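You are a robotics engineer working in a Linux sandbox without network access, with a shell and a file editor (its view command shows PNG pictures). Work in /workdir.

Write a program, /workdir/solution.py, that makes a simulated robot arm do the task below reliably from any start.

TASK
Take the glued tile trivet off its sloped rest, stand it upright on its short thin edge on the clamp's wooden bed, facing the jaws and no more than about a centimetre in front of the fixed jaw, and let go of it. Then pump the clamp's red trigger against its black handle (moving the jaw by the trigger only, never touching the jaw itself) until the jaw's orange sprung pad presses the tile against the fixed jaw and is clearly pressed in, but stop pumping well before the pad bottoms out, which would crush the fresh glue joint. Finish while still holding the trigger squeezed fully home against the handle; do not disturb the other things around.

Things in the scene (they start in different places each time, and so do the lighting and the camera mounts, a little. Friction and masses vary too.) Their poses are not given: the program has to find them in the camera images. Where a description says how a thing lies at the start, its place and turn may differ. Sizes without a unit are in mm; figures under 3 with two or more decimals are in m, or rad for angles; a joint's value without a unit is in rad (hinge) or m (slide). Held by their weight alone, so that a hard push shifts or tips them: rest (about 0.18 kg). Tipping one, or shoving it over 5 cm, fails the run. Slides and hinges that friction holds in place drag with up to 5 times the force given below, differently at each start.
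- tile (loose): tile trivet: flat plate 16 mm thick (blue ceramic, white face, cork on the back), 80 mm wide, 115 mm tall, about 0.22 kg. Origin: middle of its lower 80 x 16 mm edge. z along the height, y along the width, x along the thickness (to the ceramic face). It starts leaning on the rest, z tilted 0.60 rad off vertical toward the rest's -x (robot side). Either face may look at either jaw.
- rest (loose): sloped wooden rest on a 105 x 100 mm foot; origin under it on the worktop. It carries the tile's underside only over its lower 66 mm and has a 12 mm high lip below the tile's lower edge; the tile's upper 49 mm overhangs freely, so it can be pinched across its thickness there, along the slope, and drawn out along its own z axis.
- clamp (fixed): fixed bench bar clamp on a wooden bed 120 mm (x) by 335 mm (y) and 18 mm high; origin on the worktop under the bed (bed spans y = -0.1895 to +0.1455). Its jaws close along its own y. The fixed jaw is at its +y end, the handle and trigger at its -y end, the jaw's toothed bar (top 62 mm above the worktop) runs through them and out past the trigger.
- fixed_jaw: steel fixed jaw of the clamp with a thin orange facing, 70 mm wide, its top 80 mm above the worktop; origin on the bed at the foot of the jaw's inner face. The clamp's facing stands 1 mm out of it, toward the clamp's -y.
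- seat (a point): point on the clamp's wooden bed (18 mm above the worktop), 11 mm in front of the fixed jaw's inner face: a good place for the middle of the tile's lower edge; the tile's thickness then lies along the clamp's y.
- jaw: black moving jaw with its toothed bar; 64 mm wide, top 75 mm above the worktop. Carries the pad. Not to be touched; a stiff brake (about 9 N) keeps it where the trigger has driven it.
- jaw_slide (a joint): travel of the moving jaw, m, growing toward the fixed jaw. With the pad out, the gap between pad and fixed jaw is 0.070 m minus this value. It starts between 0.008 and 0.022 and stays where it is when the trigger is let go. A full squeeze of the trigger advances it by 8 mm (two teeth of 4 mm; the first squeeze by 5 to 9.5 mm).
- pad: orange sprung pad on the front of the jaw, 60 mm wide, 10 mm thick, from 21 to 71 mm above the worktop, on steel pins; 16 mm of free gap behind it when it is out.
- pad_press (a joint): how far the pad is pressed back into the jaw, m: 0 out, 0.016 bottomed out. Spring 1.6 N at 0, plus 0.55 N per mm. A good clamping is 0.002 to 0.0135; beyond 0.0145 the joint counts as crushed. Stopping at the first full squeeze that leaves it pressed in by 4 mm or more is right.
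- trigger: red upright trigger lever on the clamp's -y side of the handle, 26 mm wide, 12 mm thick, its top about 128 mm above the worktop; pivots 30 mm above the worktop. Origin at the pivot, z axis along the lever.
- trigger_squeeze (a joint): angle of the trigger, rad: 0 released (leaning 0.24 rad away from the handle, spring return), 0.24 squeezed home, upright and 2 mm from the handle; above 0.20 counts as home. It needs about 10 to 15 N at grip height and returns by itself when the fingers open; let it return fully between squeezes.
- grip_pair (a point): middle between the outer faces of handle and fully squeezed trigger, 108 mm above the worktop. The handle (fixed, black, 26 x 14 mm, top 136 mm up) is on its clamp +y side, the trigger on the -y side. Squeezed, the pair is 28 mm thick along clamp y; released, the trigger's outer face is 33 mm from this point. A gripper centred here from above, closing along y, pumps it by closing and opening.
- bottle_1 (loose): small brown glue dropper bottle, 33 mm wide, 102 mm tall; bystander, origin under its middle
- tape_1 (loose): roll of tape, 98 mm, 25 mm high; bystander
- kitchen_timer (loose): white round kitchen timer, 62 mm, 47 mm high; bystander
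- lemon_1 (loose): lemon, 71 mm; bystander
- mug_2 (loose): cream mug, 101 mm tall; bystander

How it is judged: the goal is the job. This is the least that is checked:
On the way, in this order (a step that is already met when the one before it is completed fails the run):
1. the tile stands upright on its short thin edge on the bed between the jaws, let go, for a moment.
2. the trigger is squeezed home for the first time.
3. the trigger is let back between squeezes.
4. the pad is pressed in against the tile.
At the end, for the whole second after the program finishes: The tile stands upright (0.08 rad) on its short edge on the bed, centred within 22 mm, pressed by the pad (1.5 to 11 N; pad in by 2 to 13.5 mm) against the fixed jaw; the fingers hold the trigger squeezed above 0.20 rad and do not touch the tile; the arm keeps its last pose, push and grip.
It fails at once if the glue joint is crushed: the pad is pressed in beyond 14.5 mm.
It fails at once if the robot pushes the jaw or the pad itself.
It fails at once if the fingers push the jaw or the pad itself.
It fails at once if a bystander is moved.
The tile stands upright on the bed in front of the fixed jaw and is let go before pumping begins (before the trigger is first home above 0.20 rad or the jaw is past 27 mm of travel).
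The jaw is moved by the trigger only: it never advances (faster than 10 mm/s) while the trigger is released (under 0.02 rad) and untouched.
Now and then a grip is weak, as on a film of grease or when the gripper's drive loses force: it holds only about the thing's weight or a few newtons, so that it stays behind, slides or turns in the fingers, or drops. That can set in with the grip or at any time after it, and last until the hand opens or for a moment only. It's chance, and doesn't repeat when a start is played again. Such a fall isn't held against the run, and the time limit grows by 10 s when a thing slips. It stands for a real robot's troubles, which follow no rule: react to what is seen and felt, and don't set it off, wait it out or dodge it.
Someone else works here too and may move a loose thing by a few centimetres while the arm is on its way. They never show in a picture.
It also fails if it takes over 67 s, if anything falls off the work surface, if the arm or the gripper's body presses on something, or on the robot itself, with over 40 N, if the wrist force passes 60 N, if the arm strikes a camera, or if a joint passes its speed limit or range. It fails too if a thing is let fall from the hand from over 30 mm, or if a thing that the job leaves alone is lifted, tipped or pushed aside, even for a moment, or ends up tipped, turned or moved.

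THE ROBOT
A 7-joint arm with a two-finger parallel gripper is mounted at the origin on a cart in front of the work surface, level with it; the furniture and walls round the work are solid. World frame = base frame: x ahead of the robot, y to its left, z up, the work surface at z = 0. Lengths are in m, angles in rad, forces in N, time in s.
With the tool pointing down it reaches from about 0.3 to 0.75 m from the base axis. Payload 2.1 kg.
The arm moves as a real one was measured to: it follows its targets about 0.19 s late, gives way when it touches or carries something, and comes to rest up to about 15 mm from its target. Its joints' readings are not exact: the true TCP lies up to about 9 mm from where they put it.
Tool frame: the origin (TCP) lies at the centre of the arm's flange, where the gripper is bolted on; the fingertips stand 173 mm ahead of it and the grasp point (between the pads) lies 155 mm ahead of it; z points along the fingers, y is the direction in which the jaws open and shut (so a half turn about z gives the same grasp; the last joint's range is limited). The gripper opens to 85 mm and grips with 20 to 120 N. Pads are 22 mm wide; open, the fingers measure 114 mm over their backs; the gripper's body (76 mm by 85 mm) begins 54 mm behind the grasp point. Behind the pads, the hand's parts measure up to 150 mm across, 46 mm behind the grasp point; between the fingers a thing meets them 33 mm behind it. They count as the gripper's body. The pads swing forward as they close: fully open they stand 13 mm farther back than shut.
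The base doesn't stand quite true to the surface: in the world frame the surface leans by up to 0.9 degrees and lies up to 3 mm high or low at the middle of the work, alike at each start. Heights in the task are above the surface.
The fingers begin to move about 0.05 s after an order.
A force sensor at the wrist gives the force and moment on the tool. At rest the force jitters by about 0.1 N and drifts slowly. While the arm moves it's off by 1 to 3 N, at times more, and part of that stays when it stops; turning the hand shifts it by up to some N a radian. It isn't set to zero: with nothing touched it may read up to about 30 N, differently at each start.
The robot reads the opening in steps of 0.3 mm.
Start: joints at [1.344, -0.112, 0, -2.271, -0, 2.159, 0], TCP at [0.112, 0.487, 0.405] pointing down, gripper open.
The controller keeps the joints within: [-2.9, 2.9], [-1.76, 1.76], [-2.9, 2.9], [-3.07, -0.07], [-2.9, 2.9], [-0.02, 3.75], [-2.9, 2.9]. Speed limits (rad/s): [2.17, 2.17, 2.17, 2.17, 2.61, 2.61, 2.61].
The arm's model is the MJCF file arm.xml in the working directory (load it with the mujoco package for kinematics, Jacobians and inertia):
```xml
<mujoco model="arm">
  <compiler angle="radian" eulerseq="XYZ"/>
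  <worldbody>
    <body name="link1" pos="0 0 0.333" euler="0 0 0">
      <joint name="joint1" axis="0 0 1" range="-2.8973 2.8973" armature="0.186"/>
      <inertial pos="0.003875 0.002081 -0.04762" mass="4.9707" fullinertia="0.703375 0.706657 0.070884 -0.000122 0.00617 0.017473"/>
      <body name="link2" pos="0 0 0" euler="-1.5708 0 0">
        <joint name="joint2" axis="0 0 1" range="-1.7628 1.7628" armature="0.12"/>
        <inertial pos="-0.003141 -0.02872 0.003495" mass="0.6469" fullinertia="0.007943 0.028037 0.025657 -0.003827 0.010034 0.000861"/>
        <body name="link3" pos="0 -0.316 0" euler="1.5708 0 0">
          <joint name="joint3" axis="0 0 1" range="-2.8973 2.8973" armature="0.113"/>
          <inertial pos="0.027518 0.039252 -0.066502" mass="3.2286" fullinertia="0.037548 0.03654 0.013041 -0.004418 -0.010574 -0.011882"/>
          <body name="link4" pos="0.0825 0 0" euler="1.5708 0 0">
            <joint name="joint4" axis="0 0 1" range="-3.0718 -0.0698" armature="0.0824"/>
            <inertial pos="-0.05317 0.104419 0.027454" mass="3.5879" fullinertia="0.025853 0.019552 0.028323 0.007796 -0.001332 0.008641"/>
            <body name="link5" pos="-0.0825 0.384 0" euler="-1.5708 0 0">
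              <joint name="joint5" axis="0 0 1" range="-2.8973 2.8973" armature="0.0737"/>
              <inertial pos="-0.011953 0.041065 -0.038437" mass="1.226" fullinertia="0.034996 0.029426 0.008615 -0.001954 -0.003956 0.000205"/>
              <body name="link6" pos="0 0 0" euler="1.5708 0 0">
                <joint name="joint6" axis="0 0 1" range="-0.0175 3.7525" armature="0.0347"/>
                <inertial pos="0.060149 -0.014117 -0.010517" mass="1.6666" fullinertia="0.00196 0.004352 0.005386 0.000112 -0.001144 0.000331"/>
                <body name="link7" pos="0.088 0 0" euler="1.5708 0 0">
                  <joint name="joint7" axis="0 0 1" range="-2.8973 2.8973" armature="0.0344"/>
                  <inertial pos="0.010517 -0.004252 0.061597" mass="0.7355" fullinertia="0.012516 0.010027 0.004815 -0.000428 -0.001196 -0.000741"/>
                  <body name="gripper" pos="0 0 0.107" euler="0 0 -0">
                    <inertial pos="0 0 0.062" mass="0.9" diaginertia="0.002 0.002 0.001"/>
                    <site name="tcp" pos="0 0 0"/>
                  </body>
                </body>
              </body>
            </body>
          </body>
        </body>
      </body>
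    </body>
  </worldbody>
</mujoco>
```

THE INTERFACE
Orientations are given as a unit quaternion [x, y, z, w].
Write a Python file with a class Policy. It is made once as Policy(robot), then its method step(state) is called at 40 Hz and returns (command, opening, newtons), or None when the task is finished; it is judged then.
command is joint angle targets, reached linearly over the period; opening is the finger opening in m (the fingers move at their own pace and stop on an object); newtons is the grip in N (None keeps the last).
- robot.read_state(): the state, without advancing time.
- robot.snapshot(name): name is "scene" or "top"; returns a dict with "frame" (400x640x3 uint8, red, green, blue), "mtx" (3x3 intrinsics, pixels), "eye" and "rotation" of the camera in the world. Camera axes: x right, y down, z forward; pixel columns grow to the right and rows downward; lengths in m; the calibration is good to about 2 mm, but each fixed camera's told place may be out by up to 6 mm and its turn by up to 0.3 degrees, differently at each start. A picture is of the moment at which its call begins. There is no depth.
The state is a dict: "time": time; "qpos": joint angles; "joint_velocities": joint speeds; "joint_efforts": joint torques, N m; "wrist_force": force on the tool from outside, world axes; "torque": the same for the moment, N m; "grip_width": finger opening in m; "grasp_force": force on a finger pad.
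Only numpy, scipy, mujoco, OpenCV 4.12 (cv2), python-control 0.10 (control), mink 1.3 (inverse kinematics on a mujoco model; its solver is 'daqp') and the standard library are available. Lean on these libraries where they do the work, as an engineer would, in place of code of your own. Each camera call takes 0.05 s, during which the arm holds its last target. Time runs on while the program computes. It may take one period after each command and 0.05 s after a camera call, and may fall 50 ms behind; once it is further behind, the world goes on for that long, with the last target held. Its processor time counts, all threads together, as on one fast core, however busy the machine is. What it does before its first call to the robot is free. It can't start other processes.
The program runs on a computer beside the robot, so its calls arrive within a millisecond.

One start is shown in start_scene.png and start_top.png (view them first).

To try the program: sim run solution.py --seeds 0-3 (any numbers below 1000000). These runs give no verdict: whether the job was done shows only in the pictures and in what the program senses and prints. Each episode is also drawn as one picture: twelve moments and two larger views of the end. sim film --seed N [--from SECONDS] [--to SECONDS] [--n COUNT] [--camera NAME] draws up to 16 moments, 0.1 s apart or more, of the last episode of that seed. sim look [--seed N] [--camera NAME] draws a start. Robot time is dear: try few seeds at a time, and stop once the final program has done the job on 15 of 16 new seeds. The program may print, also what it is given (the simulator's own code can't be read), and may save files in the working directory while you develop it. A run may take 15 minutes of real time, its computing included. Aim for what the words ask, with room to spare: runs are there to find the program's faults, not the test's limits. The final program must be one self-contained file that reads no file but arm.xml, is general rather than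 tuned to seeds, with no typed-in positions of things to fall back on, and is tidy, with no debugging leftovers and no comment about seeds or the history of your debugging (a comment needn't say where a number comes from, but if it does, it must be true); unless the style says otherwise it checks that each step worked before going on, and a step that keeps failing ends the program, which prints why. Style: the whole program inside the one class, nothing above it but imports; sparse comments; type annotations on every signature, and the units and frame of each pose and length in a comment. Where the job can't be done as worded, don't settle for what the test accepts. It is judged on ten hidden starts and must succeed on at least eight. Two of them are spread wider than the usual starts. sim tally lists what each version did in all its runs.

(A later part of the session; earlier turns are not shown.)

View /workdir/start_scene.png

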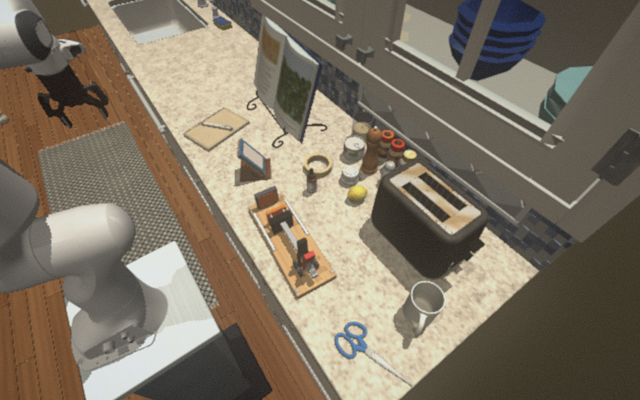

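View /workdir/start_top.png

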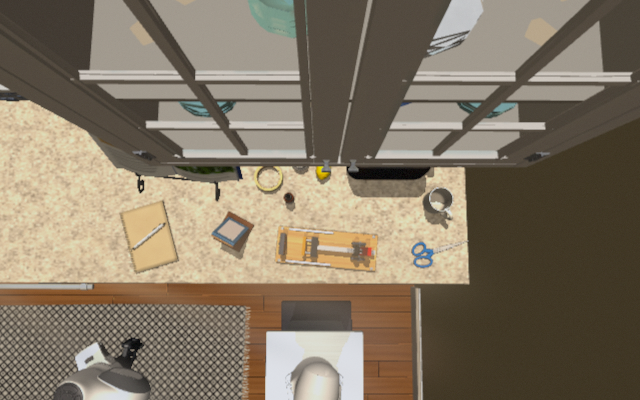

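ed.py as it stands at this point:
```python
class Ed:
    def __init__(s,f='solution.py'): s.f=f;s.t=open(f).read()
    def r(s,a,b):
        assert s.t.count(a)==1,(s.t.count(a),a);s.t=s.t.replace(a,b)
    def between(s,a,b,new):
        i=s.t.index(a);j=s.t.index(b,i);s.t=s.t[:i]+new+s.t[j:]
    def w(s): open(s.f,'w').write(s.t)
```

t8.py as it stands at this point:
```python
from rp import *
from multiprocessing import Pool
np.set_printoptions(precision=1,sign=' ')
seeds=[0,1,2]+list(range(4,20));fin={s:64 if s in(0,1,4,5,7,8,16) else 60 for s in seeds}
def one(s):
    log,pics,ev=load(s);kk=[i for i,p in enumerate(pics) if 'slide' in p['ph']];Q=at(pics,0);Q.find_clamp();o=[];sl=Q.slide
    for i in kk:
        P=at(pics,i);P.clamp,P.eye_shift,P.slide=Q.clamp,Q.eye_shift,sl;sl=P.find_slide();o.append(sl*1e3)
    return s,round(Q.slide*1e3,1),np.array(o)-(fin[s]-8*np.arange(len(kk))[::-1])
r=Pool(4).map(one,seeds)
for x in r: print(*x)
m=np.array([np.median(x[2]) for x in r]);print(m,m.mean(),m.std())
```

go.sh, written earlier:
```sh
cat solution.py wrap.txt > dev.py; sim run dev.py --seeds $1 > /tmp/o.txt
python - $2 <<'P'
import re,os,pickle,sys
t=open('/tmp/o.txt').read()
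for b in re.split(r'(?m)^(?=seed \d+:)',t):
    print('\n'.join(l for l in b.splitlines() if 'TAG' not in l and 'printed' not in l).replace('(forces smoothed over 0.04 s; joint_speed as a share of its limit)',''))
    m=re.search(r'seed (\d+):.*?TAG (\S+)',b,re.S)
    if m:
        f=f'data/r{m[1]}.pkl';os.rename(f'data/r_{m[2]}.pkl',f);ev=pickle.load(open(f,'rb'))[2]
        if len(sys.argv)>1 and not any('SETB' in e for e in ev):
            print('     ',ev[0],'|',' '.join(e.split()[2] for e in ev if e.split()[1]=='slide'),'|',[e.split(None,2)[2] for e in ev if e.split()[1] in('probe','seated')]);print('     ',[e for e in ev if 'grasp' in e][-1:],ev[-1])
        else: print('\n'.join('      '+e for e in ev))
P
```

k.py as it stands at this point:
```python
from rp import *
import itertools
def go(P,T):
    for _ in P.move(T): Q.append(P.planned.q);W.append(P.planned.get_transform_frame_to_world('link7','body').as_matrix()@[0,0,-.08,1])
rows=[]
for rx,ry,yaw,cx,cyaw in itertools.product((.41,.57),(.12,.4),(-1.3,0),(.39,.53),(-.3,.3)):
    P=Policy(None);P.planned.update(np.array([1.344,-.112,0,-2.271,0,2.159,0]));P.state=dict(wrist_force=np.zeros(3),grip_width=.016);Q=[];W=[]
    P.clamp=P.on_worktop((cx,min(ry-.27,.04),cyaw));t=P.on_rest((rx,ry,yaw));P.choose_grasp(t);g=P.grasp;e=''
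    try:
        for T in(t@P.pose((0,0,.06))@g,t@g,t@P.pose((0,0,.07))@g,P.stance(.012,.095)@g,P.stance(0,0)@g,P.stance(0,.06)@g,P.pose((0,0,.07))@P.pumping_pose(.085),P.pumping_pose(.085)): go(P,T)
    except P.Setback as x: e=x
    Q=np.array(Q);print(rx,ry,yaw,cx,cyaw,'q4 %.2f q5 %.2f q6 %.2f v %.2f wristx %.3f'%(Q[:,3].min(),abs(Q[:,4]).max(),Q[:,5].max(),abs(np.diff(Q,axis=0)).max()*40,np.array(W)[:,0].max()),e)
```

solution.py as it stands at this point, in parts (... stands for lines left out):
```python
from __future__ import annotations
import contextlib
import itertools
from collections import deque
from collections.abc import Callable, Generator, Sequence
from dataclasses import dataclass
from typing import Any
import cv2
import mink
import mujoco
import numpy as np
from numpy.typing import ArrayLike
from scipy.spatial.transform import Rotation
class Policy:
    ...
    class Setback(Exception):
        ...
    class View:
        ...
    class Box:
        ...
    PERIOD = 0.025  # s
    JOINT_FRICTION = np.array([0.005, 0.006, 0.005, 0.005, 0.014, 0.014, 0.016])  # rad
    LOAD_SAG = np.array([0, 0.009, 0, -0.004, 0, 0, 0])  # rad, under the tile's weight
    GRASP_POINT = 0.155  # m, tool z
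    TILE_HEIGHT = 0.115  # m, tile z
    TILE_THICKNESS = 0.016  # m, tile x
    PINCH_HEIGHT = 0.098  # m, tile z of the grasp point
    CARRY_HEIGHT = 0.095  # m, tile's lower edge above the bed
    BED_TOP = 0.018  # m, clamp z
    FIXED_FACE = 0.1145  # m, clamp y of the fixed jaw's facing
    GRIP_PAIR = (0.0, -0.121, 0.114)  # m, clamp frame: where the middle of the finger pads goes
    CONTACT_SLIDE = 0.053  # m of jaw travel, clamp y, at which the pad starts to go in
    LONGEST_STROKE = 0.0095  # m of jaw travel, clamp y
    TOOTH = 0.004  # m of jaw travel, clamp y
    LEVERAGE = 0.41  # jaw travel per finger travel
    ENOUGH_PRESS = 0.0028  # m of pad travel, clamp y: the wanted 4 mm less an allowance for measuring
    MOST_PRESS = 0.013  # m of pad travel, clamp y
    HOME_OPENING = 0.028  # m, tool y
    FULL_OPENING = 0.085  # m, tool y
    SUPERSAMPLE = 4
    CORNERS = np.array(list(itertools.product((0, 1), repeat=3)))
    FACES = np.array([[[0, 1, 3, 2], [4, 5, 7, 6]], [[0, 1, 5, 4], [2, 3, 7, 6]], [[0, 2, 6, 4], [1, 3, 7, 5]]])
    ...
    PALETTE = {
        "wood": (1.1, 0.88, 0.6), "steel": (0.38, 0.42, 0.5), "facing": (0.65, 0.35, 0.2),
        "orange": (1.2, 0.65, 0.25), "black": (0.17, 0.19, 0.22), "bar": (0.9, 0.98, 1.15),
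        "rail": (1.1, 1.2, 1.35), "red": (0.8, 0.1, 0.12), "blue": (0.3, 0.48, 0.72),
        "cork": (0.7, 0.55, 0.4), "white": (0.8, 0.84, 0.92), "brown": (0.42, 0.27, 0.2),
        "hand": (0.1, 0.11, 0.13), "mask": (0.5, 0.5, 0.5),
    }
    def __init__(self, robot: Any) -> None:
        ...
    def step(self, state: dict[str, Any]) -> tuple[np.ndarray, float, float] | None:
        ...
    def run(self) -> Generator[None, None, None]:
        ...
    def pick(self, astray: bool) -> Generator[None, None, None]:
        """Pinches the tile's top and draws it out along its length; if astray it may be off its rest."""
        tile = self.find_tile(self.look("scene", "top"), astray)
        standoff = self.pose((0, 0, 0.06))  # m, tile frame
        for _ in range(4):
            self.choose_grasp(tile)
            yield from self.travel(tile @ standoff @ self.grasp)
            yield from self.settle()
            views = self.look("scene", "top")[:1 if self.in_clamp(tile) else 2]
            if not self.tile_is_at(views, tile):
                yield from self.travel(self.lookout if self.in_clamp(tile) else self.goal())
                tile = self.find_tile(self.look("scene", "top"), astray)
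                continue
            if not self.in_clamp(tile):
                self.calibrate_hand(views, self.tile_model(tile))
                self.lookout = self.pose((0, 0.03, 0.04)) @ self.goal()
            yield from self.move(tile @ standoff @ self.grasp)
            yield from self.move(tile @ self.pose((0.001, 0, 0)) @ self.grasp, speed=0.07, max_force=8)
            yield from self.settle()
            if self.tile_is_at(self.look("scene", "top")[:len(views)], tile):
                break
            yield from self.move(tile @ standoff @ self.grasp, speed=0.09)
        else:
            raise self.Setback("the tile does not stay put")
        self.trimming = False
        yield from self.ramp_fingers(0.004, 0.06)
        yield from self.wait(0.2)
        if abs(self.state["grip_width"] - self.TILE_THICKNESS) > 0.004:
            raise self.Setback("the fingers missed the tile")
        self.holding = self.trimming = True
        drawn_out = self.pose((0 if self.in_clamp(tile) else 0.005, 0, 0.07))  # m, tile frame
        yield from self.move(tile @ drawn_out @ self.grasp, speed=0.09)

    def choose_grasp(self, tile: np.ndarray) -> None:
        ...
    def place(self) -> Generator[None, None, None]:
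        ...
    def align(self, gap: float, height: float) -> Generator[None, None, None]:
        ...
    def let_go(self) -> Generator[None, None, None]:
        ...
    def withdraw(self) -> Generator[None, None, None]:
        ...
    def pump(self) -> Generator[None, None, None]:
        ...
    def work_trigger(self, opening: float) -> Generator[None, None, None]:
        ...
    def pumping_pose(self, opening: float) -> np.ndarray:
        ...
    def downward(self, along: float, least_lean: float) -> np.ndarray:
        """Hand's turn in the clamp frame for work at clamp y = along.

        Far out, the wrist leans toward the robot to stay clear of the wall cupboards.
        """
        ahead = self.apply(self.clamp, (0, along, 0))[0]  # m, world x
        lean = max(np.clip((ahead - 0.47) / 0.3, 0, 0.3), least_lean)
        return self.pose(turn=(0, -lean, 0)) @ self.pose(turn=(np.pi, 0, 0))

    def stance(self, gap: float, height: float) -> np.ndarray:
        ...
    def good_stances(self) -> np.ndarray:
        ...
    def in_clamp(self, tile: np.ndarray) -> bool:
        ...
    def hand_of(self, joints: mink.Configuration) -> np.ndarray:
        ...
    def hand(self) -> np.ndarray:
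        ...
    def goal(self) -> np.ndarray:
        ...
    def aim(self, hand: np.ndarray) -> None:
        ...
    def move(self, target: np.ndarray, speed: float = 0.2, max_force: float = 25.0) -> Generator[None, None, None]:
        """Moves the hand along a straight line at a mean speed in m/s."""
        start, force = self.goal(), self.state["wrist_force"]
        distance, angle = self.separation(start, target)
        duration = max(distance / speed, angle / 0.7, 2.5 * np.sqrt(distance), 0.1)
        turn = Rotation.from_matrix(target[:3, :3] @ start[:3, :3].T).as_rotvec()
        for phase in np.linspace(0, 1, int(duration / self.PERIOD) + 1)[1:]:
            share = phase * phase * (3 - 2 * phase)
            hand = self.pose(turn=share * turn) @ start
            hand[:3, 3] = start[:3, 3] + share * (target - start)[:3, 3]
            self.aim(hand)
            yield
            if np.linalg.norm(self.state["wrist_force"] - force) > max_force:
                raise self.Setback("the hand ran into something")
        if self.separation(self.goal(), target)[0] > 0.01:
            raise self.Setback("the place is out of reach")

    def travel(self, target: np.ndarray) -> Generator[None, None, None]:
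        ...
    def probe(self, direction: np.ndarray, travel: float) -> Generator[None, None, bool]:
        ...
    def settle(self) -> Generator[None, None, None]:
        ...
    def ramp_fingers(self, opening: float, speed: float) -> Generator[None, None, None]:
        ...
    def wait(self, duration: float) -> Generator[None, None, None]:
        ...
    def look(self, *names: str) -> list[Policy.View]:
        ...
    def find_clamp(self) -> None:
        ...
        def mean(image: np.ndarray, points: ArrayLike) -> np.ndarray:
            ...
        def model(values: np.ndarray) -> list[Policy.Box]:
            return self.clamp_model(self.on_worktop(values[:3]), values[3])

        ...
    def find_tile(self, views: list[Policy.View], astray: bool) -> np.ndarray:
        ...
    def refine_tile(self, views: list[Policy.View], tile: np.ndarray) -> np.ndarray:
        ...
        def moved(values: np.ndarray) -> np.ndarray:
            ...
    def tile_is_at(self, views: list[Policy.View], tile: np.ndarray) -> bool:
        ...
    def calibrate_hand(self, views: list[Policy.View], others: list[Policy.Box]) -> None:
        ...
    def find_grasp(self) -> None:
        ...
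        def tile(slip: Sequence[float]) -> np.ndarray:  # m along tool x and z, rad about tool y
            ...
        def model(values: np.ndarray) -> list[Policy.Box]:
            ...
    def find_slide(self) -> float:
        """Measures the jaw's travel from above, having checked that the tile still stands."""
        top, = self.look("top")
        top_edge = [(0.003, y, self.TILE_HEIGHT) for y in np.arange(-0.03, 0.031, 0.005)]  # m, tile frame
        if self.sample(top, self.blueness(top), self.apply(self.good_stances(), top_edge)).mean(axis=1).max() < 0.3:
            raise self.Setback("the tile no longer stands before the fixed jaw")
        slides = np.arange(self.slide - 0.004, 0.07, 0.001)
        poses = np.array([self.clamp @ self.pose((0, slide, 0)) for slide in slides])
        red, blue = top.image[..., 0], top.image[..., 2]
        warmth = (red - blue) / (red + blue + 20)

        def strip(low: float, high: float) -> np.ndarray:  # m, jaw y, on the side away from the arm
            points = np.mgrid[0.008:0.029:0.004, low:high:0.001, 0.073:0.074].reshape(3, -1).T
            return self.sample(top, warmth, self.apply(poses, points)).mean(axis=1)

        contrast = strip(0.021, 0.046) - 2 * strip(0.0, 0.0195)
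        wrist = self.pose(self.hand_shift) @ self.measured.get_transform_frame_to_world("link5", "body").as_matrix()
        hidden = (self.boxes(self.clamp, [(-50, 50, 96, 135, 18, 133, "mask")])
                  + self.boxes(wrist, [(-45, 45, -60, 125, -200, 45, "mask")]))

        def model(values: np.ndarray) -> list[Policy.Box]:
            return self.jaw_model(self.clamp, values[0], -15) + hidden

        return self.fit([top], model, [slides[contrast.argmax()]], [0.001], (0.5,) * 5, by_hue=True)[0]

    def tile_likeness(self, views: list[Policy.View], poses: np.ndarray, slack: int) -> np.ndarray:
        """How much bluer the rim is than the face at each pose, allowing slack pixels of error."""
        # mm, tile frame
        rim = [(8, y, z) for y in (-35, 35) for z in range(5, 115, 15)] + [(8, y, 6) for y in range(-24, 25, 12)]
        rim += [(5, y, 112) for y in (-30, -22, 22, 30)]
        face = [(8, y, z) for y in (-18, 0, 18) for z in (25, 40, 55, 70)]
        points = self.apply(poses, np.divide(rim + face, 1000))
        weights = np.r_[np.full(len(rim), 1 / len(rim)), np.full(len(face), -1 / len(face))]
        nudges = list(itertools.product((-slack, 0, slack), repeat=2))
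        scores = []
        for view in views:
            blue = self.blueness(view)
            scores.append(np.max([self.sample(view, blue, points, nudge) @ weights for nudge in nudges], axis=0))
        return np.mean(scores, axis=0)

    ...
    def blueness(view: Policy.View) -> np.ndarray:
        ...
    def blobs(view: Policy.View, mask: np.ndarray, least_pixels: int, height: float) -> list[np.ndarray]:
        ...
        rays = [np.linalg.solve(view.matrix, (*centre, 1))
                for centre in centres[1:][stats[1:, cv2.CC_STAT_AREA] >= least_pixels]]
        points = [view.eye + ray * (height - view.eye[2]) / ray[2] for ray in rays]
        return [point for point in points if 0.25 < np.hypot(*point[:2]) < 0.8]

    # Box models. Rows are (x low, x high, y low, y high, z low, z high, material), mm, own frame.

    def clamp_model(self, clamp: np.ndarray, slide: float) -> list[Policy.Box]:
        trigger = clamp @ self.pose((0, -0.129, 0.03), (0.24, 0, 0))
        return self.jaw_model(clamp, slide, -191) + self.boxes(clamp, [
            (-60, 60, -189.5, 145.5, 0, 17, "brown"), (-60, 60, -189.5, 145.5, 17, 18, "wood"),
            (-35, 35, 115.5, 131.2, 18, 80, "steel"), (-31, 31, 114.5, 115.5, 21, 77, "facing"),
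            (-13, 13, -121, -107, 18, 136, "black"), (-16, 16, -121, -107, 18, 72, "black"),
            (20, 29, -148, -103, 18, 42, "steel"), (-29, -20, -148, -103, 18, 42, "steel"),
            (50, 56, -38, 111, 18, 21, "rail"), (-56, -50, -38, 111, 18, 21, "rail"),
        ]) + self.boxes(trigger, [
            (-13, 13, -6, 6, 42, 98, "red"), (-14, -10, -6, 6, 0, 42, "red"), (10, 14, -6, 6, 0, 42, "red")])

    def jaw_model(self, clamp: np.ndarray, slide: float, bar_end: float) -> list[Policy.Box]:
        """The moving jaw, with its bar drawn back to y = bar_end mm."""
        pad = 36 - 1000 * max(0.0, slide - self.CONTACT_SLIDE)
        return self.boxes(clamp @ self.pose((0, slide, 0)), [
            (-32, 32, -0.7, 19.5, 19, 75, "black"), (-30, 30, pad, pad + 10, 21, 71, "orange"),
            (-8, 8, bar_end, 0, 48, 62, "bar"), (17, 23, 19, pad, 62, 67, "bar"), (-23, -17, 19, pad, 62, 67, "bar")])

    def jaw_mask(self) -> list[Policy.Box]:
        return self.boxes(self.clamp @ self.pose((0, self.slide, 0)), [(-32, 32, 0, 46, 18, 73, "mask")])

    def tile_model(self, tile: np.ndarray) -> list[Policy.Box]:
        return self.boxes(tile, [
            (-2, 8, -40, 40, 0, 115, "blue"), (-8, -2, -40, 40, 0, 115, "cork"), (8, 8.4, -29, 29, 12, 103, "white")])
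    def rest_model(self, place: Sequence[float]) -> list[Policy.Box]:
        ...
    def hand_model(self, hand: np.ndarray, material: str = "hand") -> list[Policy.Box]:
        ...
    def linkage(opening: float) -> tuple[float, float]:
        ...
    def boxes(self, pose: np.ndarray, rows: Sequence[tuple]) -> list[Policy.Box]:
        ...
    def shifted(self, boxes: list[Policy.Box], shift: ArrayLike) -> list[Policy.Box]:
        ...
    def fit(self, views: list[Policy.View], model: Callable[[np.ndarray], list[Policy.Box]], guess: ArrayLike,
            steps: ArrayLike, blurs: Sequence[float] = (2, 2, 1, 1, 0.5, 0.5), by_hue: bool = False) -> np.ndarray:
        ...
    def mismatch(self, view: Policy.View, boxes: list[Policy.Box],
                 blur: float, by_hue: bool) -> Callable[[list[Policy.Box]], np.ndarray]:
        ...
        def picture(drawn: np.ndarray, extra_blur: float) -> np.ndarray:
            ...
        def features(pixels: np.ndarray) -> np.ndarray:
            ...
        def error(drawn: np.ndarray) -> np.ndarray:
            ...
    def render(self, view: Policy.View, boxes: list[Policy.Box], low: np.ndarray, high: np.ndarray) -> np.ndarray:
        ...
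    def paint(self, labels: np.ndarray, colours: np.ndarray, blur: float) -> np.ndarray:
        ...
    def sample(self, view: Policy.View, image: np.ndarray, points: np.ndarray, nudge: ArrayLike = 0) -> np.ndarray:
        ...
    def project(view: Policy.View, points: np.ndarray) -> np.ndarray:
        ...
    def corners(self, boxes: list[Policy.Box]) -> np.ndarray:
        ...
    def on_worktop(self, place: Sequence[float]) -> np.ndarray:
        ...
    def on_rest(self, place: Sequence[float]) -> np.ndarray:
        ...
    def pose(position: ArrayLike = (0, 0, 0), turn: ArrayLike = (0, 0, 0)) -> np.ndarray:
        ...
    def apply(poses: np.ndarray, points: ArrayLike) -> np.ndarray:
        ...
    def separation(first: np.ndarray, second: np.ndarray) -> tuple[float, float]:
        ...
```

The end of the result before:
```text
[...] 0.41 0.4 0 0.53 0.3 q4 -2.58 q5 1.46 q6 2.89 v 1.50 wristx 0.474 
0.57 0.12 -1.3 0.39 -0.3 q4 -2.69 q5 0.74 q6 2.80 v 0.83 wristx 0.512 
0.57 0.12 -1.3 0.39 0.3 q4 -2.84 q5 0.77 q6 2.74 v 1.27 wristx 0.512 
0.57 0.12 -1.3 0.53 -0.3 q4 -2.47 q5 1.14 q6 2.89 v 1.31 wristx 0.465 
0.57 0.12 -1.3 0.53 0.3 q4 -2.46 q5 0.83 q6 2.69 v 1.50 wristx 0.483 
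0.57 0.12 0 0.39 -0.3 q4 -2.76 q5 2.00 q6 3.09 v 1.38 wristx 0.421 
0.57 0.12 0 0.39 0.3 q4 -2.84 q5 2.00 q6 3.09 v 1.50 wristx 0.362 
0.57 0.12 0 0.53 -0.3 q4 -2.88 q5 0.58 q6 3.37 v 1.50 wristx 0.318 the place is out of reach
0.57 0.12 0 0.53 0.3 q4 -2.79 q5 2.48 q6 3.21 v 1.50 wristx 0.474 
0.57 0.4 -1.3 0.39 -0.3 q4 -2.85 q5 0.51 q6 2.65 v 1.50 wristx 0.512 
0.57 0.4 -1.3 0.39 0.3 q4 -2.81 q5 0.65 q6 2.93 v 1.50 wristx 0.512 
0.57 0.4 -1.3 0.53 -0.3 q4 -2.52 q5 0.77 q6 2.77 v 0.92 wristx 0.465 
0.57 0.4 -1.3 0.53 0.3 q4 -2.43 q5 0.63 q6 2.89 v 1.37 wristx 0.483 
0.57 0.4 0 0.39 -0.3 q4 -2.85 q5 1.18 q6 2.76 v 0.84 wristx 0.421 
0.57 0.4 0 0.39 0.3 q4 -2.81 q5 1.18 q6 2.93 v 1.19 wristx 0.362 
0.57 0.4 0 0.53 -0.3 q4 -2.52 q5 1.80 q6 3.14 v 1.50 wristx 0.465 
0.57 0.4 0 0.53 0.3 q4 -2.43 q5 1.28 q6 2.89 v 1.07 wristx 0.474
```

```bash
cd /workdir; python - <<'E'
from ed import Ed
e=Ed()
e.between("        hidden = (self.boxes(self.clamp, [(-50","    def tile_likeness",'''        slide = slides[contrast.argmax()]
        hidden = (self.boxes(self.clamp, [(-90, 90, -250, 1000 * slide - 14, 0, 76, "mask")])
                  + self.boxes(wrist, [(-45, 45, -60, 125, -200, 45, "mask")]))

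        def model(values: np.ndarray) -> list[Policy.Box]:  # m: jaw travel, pad travel, tile x, tile y
            tile = self.stance(0, 0) @ self.pose((values[2], values[3], 0))
            return self.clamp_model(self.clamp, values[0], values[1]) + self.tile_model(tile) + hidden

        guess = (slide, min(slide, self.CONTACT_SLIDE), 0.001, 0)
        return self.fit([top], model, guess, (0.001,) * 4, (0.5,) * 5, by_hue=True)[0]

''')
e.between("    def clamp_model(","            (-60, 60, -189.5, 145.5, 0, 17",'''    def clamp_model(self, clamp: np.ndarray, slide: float, pad_slide: float) -> list[Policy.Box]:
        """The clamp with its jaw and its pad each advanced along clamp y."""
        trigger = clamp @ self.pose((0, -0.129, 0.03), (0.24, 0, 0))
        pad = 36 + 1000 * (pad_slide - slide)
        return self.boxes(clamp @ self.pose((0, slide, 0)), [
            (-32, 32, -0.7, 19.5, 19, 75, "black"), (-30, 30, pad, pad + 10, 21, 71, "orange"),
            (-8, 8, -191, 0, 48, 62, "bar"), (17, 23, 19, pad, 62, 67, "bar"), (-23, -17, 19, pad, 62, 67, "bar"),
        ]) + self.boxes(clamp, [
''')
e.between("    def jaw_model(","    def jaw_mask","")
e.r("self.on_worktop(values[:3]), values[3])","self.on_worktop(values[:3]), values[3], values[3])")
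e.r("np.clip((ahead - 0.47) / 0.3, 0, 0.3)","np.clip((ahead - 0.49) / 0.33, 0, 0.3)")
e.r("standoff = self.pose((0, 0, 0.06))","standoff = self.pose((0, 0, 0.055))")
e.r("""            self.aim(hand)
            yield
            if np.linalg.norm""","""            for _ in range(4):  # extra periods where the joints' speed limits hold the hand back
                self.aim(hand)
                yield
                if self.separation(self.goal(), hand)[0] < 0.001:
                    break
            if np.linalg.norm""")
e.w()
E
export OMP_NUM_THREADS=1; time python t8.py; sed -i 's/(.41,.57),(.12,.4),(-1.3,0)/(.42,.56),(.13,.4),(-1.3,-.1)/' k.py; python k.py | grep -e '-0.1 '
```

```text
0 9.5 [ 0.1 -0.7 -0.4 -0.3 -0.3 -0.1  0.2]
1 11.7 [ 0.5  0.4  0.3  0.2  0.2 -0.  -0.5]
2 13.4 [ 1.   0.9  0.9  1.1  0.7  1. ]
4 19.8 [ 0.1 -0.  -0.  -0.3 -0.2 -1.2]
5 9.9 [-0.1 -0.6 -0.5 -0.9 -0.7 -0.5 -1.2]
6 15.1 [ 0.2  0.4  0.3  0.3  0.3 -0.1]
7 10.6 [ 0.4  0.4  0.3  0.4  0.1 -0.5  0.1]
8 9.8 [ 0.4  0.4  0.1  0.1 -0.1 -0.2  0.3]
9 16.4 [-0.4 -0.5 -0.7 -0.5 -0.6 -0.9]
10 15.5 [ 1.1  0.9  0.8  0.8  0.6 -0.1]
11 16.1 [ 0.3  0.2  0.2  0.1 -0.1 -0.2]
12 8.9 [ 0.9  0.9  0.7  0.8  0.6  0.5  0. ]
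13 8.6 [ 1.   0.9  0.7  0.3  0.6  0.6  0.2]
14 16.5 [ 0.1  0.2 -0.1 -0.   0.1 -0.3]
15 15.4 [ 0.7  0.8  0.7  0.6  0.6  0.1]
16 9.6 [ 0.1  0.1  0.1  0.  -0.2  0.   0.4]
17 16.8 [ 0.5  0.3 -0.1 -0.   0.5 -0.1]
18 15.4 [-0.1 -0.6 -0.6 -0.5 -1.  -1.5]
19 13.3 [ 0.7  1.   0.9  0.3  0.6  0.2]
[-0.3  0.2  0.9 -0.1 -0.6  0.3  0.3  0.1 -0.6  0.8  0.2  0.7  0.6  0.   0.7  0.1  0.1 -0.6  0.7] 0.1861797293504477 0.46143217218955196
0.42 0.13 -0.1 0.39 -0.3 q4 -3.01 q5 2.02 q6 2.94 v 1.47 wristx 0.421 
0.42 0.13 -0.1 0.39 0.3 q4 -3.01 q5 2.02 q6 2.94 v 1.50 wristx 0.362 
0.42 0.13 -0.1 0.53 -0.3 q4 -3.01 q5 2.84 q6 3.30 v 1.50 wristx 0.489 
0.42 0.13 -0.1 0.53 0.3 q4 -3.01 q5 2.08 q6 2.96 v 1.50 wristx 0.496 
0.42 0.4 -0.1 0.39 -0.3 q4 -2.85 q5 1.21 q6 2.65 v 1.21 wristx 0.421 
0.42 0.4 -0.1 0.39 0.3 q4 -2.81 q5 1.21 q6 2.93 v 1.21 wristx 0.362 
0.42 0.4 -0.1 0.53 -0.3 q4 -2.54 q5 1.68 q6 2.85 v 1.50 wristx 0.489 
0.42 0.4 -0.1 0.53 0.3 q4 -2.49 q5 1.23 q6 2.89 v 1.25 wristx 0.496 
0.56 0.13 -0.1 0.39 -0.3 q4 -2.73 q5 1.83 q6 2.99 v 1.20 wristx 0.421 
0.56 0.13 -0.1 0.39 0.3 q4 -2.84 q5 1.83 q6 2.99 v 1.50 wristx 0.362 
0.56 0.13 -0.1 0.53 -0.3 q4 -2.82 q5 2.84 q6 3.29 v 1.50 wristx 0.489 
0.56 0.13 -0.1 0.53 0.3 q4 -2.74 q5 1.88 q6 3.02 v 1.50 wristx 0.496 
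0.56 0.4 -0.1 0.39 -0.3 q4 -2.85 q5 1.13 q6 2.68 v 0.81 wristx 0.421 
0.56 0.4 -0.1 0.39 0.3 q4 -2.81 q5 1.13 q6 2.93 v 1.19 wristx 0.362 
0.56 0.4 -0.1 0.53 -0.3 q4 -2.52 q5 1.49 q6 2.96 v 1.19 wristx 0.489 
0.56 0.4 -0.1 0.53 0.3 q4 -2.41 q5 1.15 q6 2.89 v 1.09 wristx 0.496 

real	0m12.286s
user	0m39.165s
sys	0m0.530s
```

```bash
cd /workdir; python - <<'E'
from ed import Ed
e=Ed()
e.r("(-32, 32, -0.7, 19.5, 19, 75","(-32, 32, -1.8, 18.4, 19, 75")
e.r('(17, 23, 19, pad, 62, 67, "bar"), (-23, -17, 19, pad','(17, 23, 18, pad, 62, 67, "bar"), (-23, -17, 18, pad')
e.r("strip(0.021, 0.046) - 2 * strip(0.0, 0.0195)","strip(0.02, 0.045) - 2 * strip(-0.001, 0.0185)")
e.w()
E
OMP_NUM_THREADS=1 python t8.py | tail -8
cat > inj.txt <<'E'

_W=Policy
class Policy(_W):
    t0=None;done=0;n=0
    def find_tile(s,*a):
        T=super().find_tile(*a)
        if 'F' in KIND and not s.n: s.n=1;T=s.pose((.015,.03,0))@T
        return T
    def step(s,st):
        o=super().step(st)
        if o is None: return o
        q,w,f=o;ph=s.log[-1]['ph'];t=st['time']
        trig={'A':s.holding,'B':ph=='place.align','C':ph=='place.align','E':ph=='place.trave'}
        for k,(a,b,ww) in dict(A=(0,.9,.018),B=(.7,1.1,.018),C=(.1,.19,.0165),E=(0,.4,.018)).items():
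            if k in KIND:
                if s.t0 is None and trig[k]: s.t0=t;s.say('SETB inject',k)
                if s.t0 and a<=t-s.t0<b: w=ww
        if 'D' in KIND and ph.startswith('pump'):
            n=sum(' slide' in e and 'clamp' not in e for e in s.ev)
            if n==1: w=max(w,.05)
            if s.slide>.047 and not s.done: s.done=n;s.say('SETB stall')
            if s.done==n and n: w=max(w,.033)
        return q,w,f
E
for p in "AF 20" "B 21" "CD 22" "E 23"; do set -- $p; (echo "KIND='$1'"; cat inj.txt) > i.txt; echo "== $1"; INJ=i.txt bash go.sh $2; done
```

```text
13 8.9 [ 2.1  2.   1.8  1.4  1.5  1.5  1.3]
14 16.8 [ 1.1  1.3  1.   1.1  1.3  0.8]
15 15.8 [ 1.7  1.9  1.8  1.7  1.8  1.2]
16 10.0 [ 1.2  1.2  0.8  1.1  0.4  1.   1.4]
17 17.1 [ 1.2  1.   1.   0.8  0.8  0.9]
18 15.6 [ 1.   0.5  0.4  0.5  0.1 -0.4]
19 13.6 [ 1.7  1.9  1.8  1.1  1.4  1.2]
[ 0.9  1.3  2.   0.9  0.5  1.3  1.4  1.1  0.5  1.9  1.3  1.8  1.5  1.1  1.7  1.1  1.   0.5  1.6] 1.2191460641361354 0.4383489760685754
== AF

seed 20: ran (26.42 s, 1.9 s of it while the program computed)
  peaks : {'wrist_N': 33.81, 'joint_speed': 0.62}
    Trying again: the tile slipped out of the fingers.
    Trying again: the hand ran into something.
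    Trying again: the hand ran into something.
    Giving up: the hand ran into something.
seed 20 drawn, picture: /workdir/pics/film_37_20.png
1 run
      0.0 clamp [ 0.3863 -0.3874] 0.234 slide -2.6
      0.0 tile [0.5028 0.3158 0.019 ] [-0.5295  0.196   0.8253] like 0.86
      3.5 at False 0.13 0.83
      3.7 tile [0.5031 0.316  0.019 ] [-0.5301  0.1944  0.8253] like 0.86
      5.3 at True 0.86 0.86
      5.3 shift [-0.0043 -0.0074  0.0074]
      7.5 at True 0.75 0.75
      8.7 SETB inject A
      9.8 SETBACK
      12.6 tile [0.499  0.3142 0.0345] [-0.5393  0.1862  0.8213] like 0.81
      14.5 at True 0.81 0.84
      14.5 shift [-0.0054 -0.0082  0.0092]
      16.8 at True 0.74 0.75
      22.1 SETBACK
      23.6 SETBACK
== B

seed 21: ran (67.35 s, 3.08 s of it while the program computed)
  peaks : {'wrist_N': 8.02, 'joint_speed': 0.36}
    Trying again: the tile slipped out of the fingers.
    Trying again: the tile slipped out of the fingers.
    Trying again: the tile slipped out of the fingers.
    Clamped: the pad is pressed in by 9.4 mm.
seed 21 drawn, picture: /workdir/pics/film_38_21.png
1 run
      0.0 clamp [ 0.4558 -0.0541] -0.164 slide 21.9
      0.0 tile [0.487  0.2201 0.019 ] [-0.408   0.3903  0.8253] like 0.93
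      3.5 at True 0.93 0.94
      3.5 shift [-0.003   0.0104  0.0039]
      5.5 at True 0.83 0.83
      9.6 SETB inject B
      10.3 grasp [0.     0.003  0.0911] [ 0.      0.0095 -1.    ] shift [0.0007 0.0104 0.0013] like 0.86
      10.8 SETBACK
      14.7 tile [0.4745 0.0449 0.0183] [0.0224 0.0513 0.9984] like 0.64
      17.6 at True 0.75 0.75
      19.5 at True 0.65 0.65
      20.9 SETBACK
      24.6 tile [0.4749 0.0473 0.019 ] [0.0236 0.0508 0.9984] like 0.65
      27.2 at True 0.75 0.75
      29.1 at True 0.64 0.65
      30.5 SETBACK
      34.2 tile [0.4747 0.0474 0.019 ] [0.0255 0.049  0.9985] like 0.65
      36.8 at True 0.75 0.75
      38.8 at True 0.64 0.65
      42.1 grasp [0.     0.0046 0.1071] [ 0.     -0.0402 -0.9992] shift [0.0027 0.0104 0.0024] like 0.9
      44.5 grasp [0.     0.0061 0.1075] [ 0.     -0.0089 -1.    ] shift [ 0.0048  0.0104 -0.0002] like 0.64
      46.5 probe True went 13.7
      47.7 grasp [0.     0.006  0.1077] [ 0.     -0.0209 -0.9998] shift [0.0032 0.0082 0.0037] like 0.83
      49.4 probe True went 12.7
      51.1 seated 0.75
      56.4 slide 30.5 w 27.3 f 46 [ 0.0038 -0.1228  0.1084]
      58.8 slide 38.3 w 27.3 f 46 [ 0.0054 -0.1228  0.1084]
      61.1 slide 46.4 w 27.3 f 46 [ 0.0054 -0.1228  0.1083]
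      63.4 slide 54.7 w 27.3 f 46 [ 0.0054 -0.1228  0.1083]
      65.8 slide 62.1 w 27.3 f 47 [ 0.0054 -0.1228  0.1082]
== CD

seed 22: ran (43.05 s, 2.7 s of it while the program computed)
  peaks : {'wrist_N': 11.95, 'joint_speed': 0.35}
    Clamped: the pad is pressed in by 8.0 mm.
seed 22 drawn, picture: /workdir/pics/film_39_22.png
1 run
      0.0 clamp [ 0.4646 -0.137 ] 0.061 slide 14.3
      0.0 tile [0.5544 0.3109 0.019 ] [-0.5364  0.1763  0.8253] like 0.71
      3.7 at True 0.72 0.74
      3.7 shift [-0.0063  0.0025 -0.0017]
      6.0 at True 0.62 0.63
      10.4 SETB inject C
      11.1 grasp [0.     0.0029 0.1197] [ 0.      0.0245 -0.9997] shift [-0.0031  0.0025  0.002 ] like 0.3
      12.7 grasp [0.     0.0035 0.1219] [ 0.      0.0051 -1.    ] shift [-0.0032  0.0025  0.0035] like 0.32
      15.0 grasp [0.     0.004  0.1212] [ 0.      0.0164 -0.9999] shift [-0.0032  0.0025  0.0013] like 0.33
      16.9 probe True went 13.2
      18.1 grasp [0.     0.004  0.1211] [ 0.      0.0189 -0.9998] shift [-0.0038  0.0013  0.0033] like 0.31
      19.7 probe True went 10.9
      21.4 seated 0.37
      26.7 slide 19.7 w 27.3 f 49 [ 0.0058 -0.1233  0.1122]
      29.1 slide 20.8 w 49.9 f 3 [ 0.0002 -0.1322  0.1117]
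      31.1 slide 28.7 w 27.3 f 48 [-0.0009 -0.1233  0.1137]
      33.4 slide 36.9 w 27.3 f 48 [-0.0015 -0.1232  0.1143]
      35.7 slide 45.0 w 27.3 f 48 [-0.0015 -0.1232  0.1143]
      38.1 slide 53.4 w 27.3 f 47 [-0.0015 -0.1232  0.1143]
      38.1 SETB stall
      40.4 slide 58.7 w 33.2 f 8 [-0.0013 -0.1258  0.114 ]
      41.5 slide 61.1 w 27.3 f 47 [-0.0011 -0.1232  0.1163]
== E

seed 23: ran (40.56 s, 2.41 s of it while the program computed)
  peaks : {'wrist_N': 7.38, 'joint_speed': 0.35}
    Clamped: the pad is pressed in by 8.2 mm.
seed 23 drawn, picture: /workdir/pics/film_40_23.png
1 run
      0.0 clamp [ 0.4834 -0.0208] -0.156 slide 8.6
      0.0 tile [0.5482 0.2064 0.019 ] [-0.2486  0.507   0.8253] like 0.87
      4.0 at True 0.89 0.92
      4.0 shift [-0.0053  0.0029  0.0027]
      6.4 at True 0.79 0.81
      8.4 SETB inject E
      11.1 grasp [0.     0.0022 0.0997] [ 0.      0.0351 -0.9994] shift [-0.0031  0.0029  0.0025] like 0.71
      13.4 grasp [0.     0.0011 0.0993] [ 0.      0.0399 -0.9992] shift [-0.0037  0.0029  0.0016] like 0.63
      15.0 probe True went 10.6
      16.2 grasp [0.     0.0013 0.1004] [ 0.      0.0259 -0.9997] shift [-0.0034  0.0034  0.003 ] like 0.63
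      17.9 probe True went 9.1
      19.6 seated 0.71
      24.9 slide 13.8 w 27.3 f 48 [ 0.0043 -0.1213  0.1083]
      27.3 slide 21.3 w 27.3 f 49 [ 0.0054 -0.1212  0.1082]
      29.6 slide 29.3 w 27.3 f 49 [ 0.0055 -0.1212  0.108 ]
      32.0 slide 37.2 w 27.3 f 49 [ 0.0055 -0.1213  0.1079]
      34.3 slide 45.2 w 27.3 f 49 [ 0.0056 -0.1213  0.1079]
      36.6 slide 53.0 w 27.3 f 49 [ 0.0056 -0.1213  0.1079]
      39.0 slide 60.9 w 27.3 f 49 [ 0.0056 -0.1213  0.1079]
```

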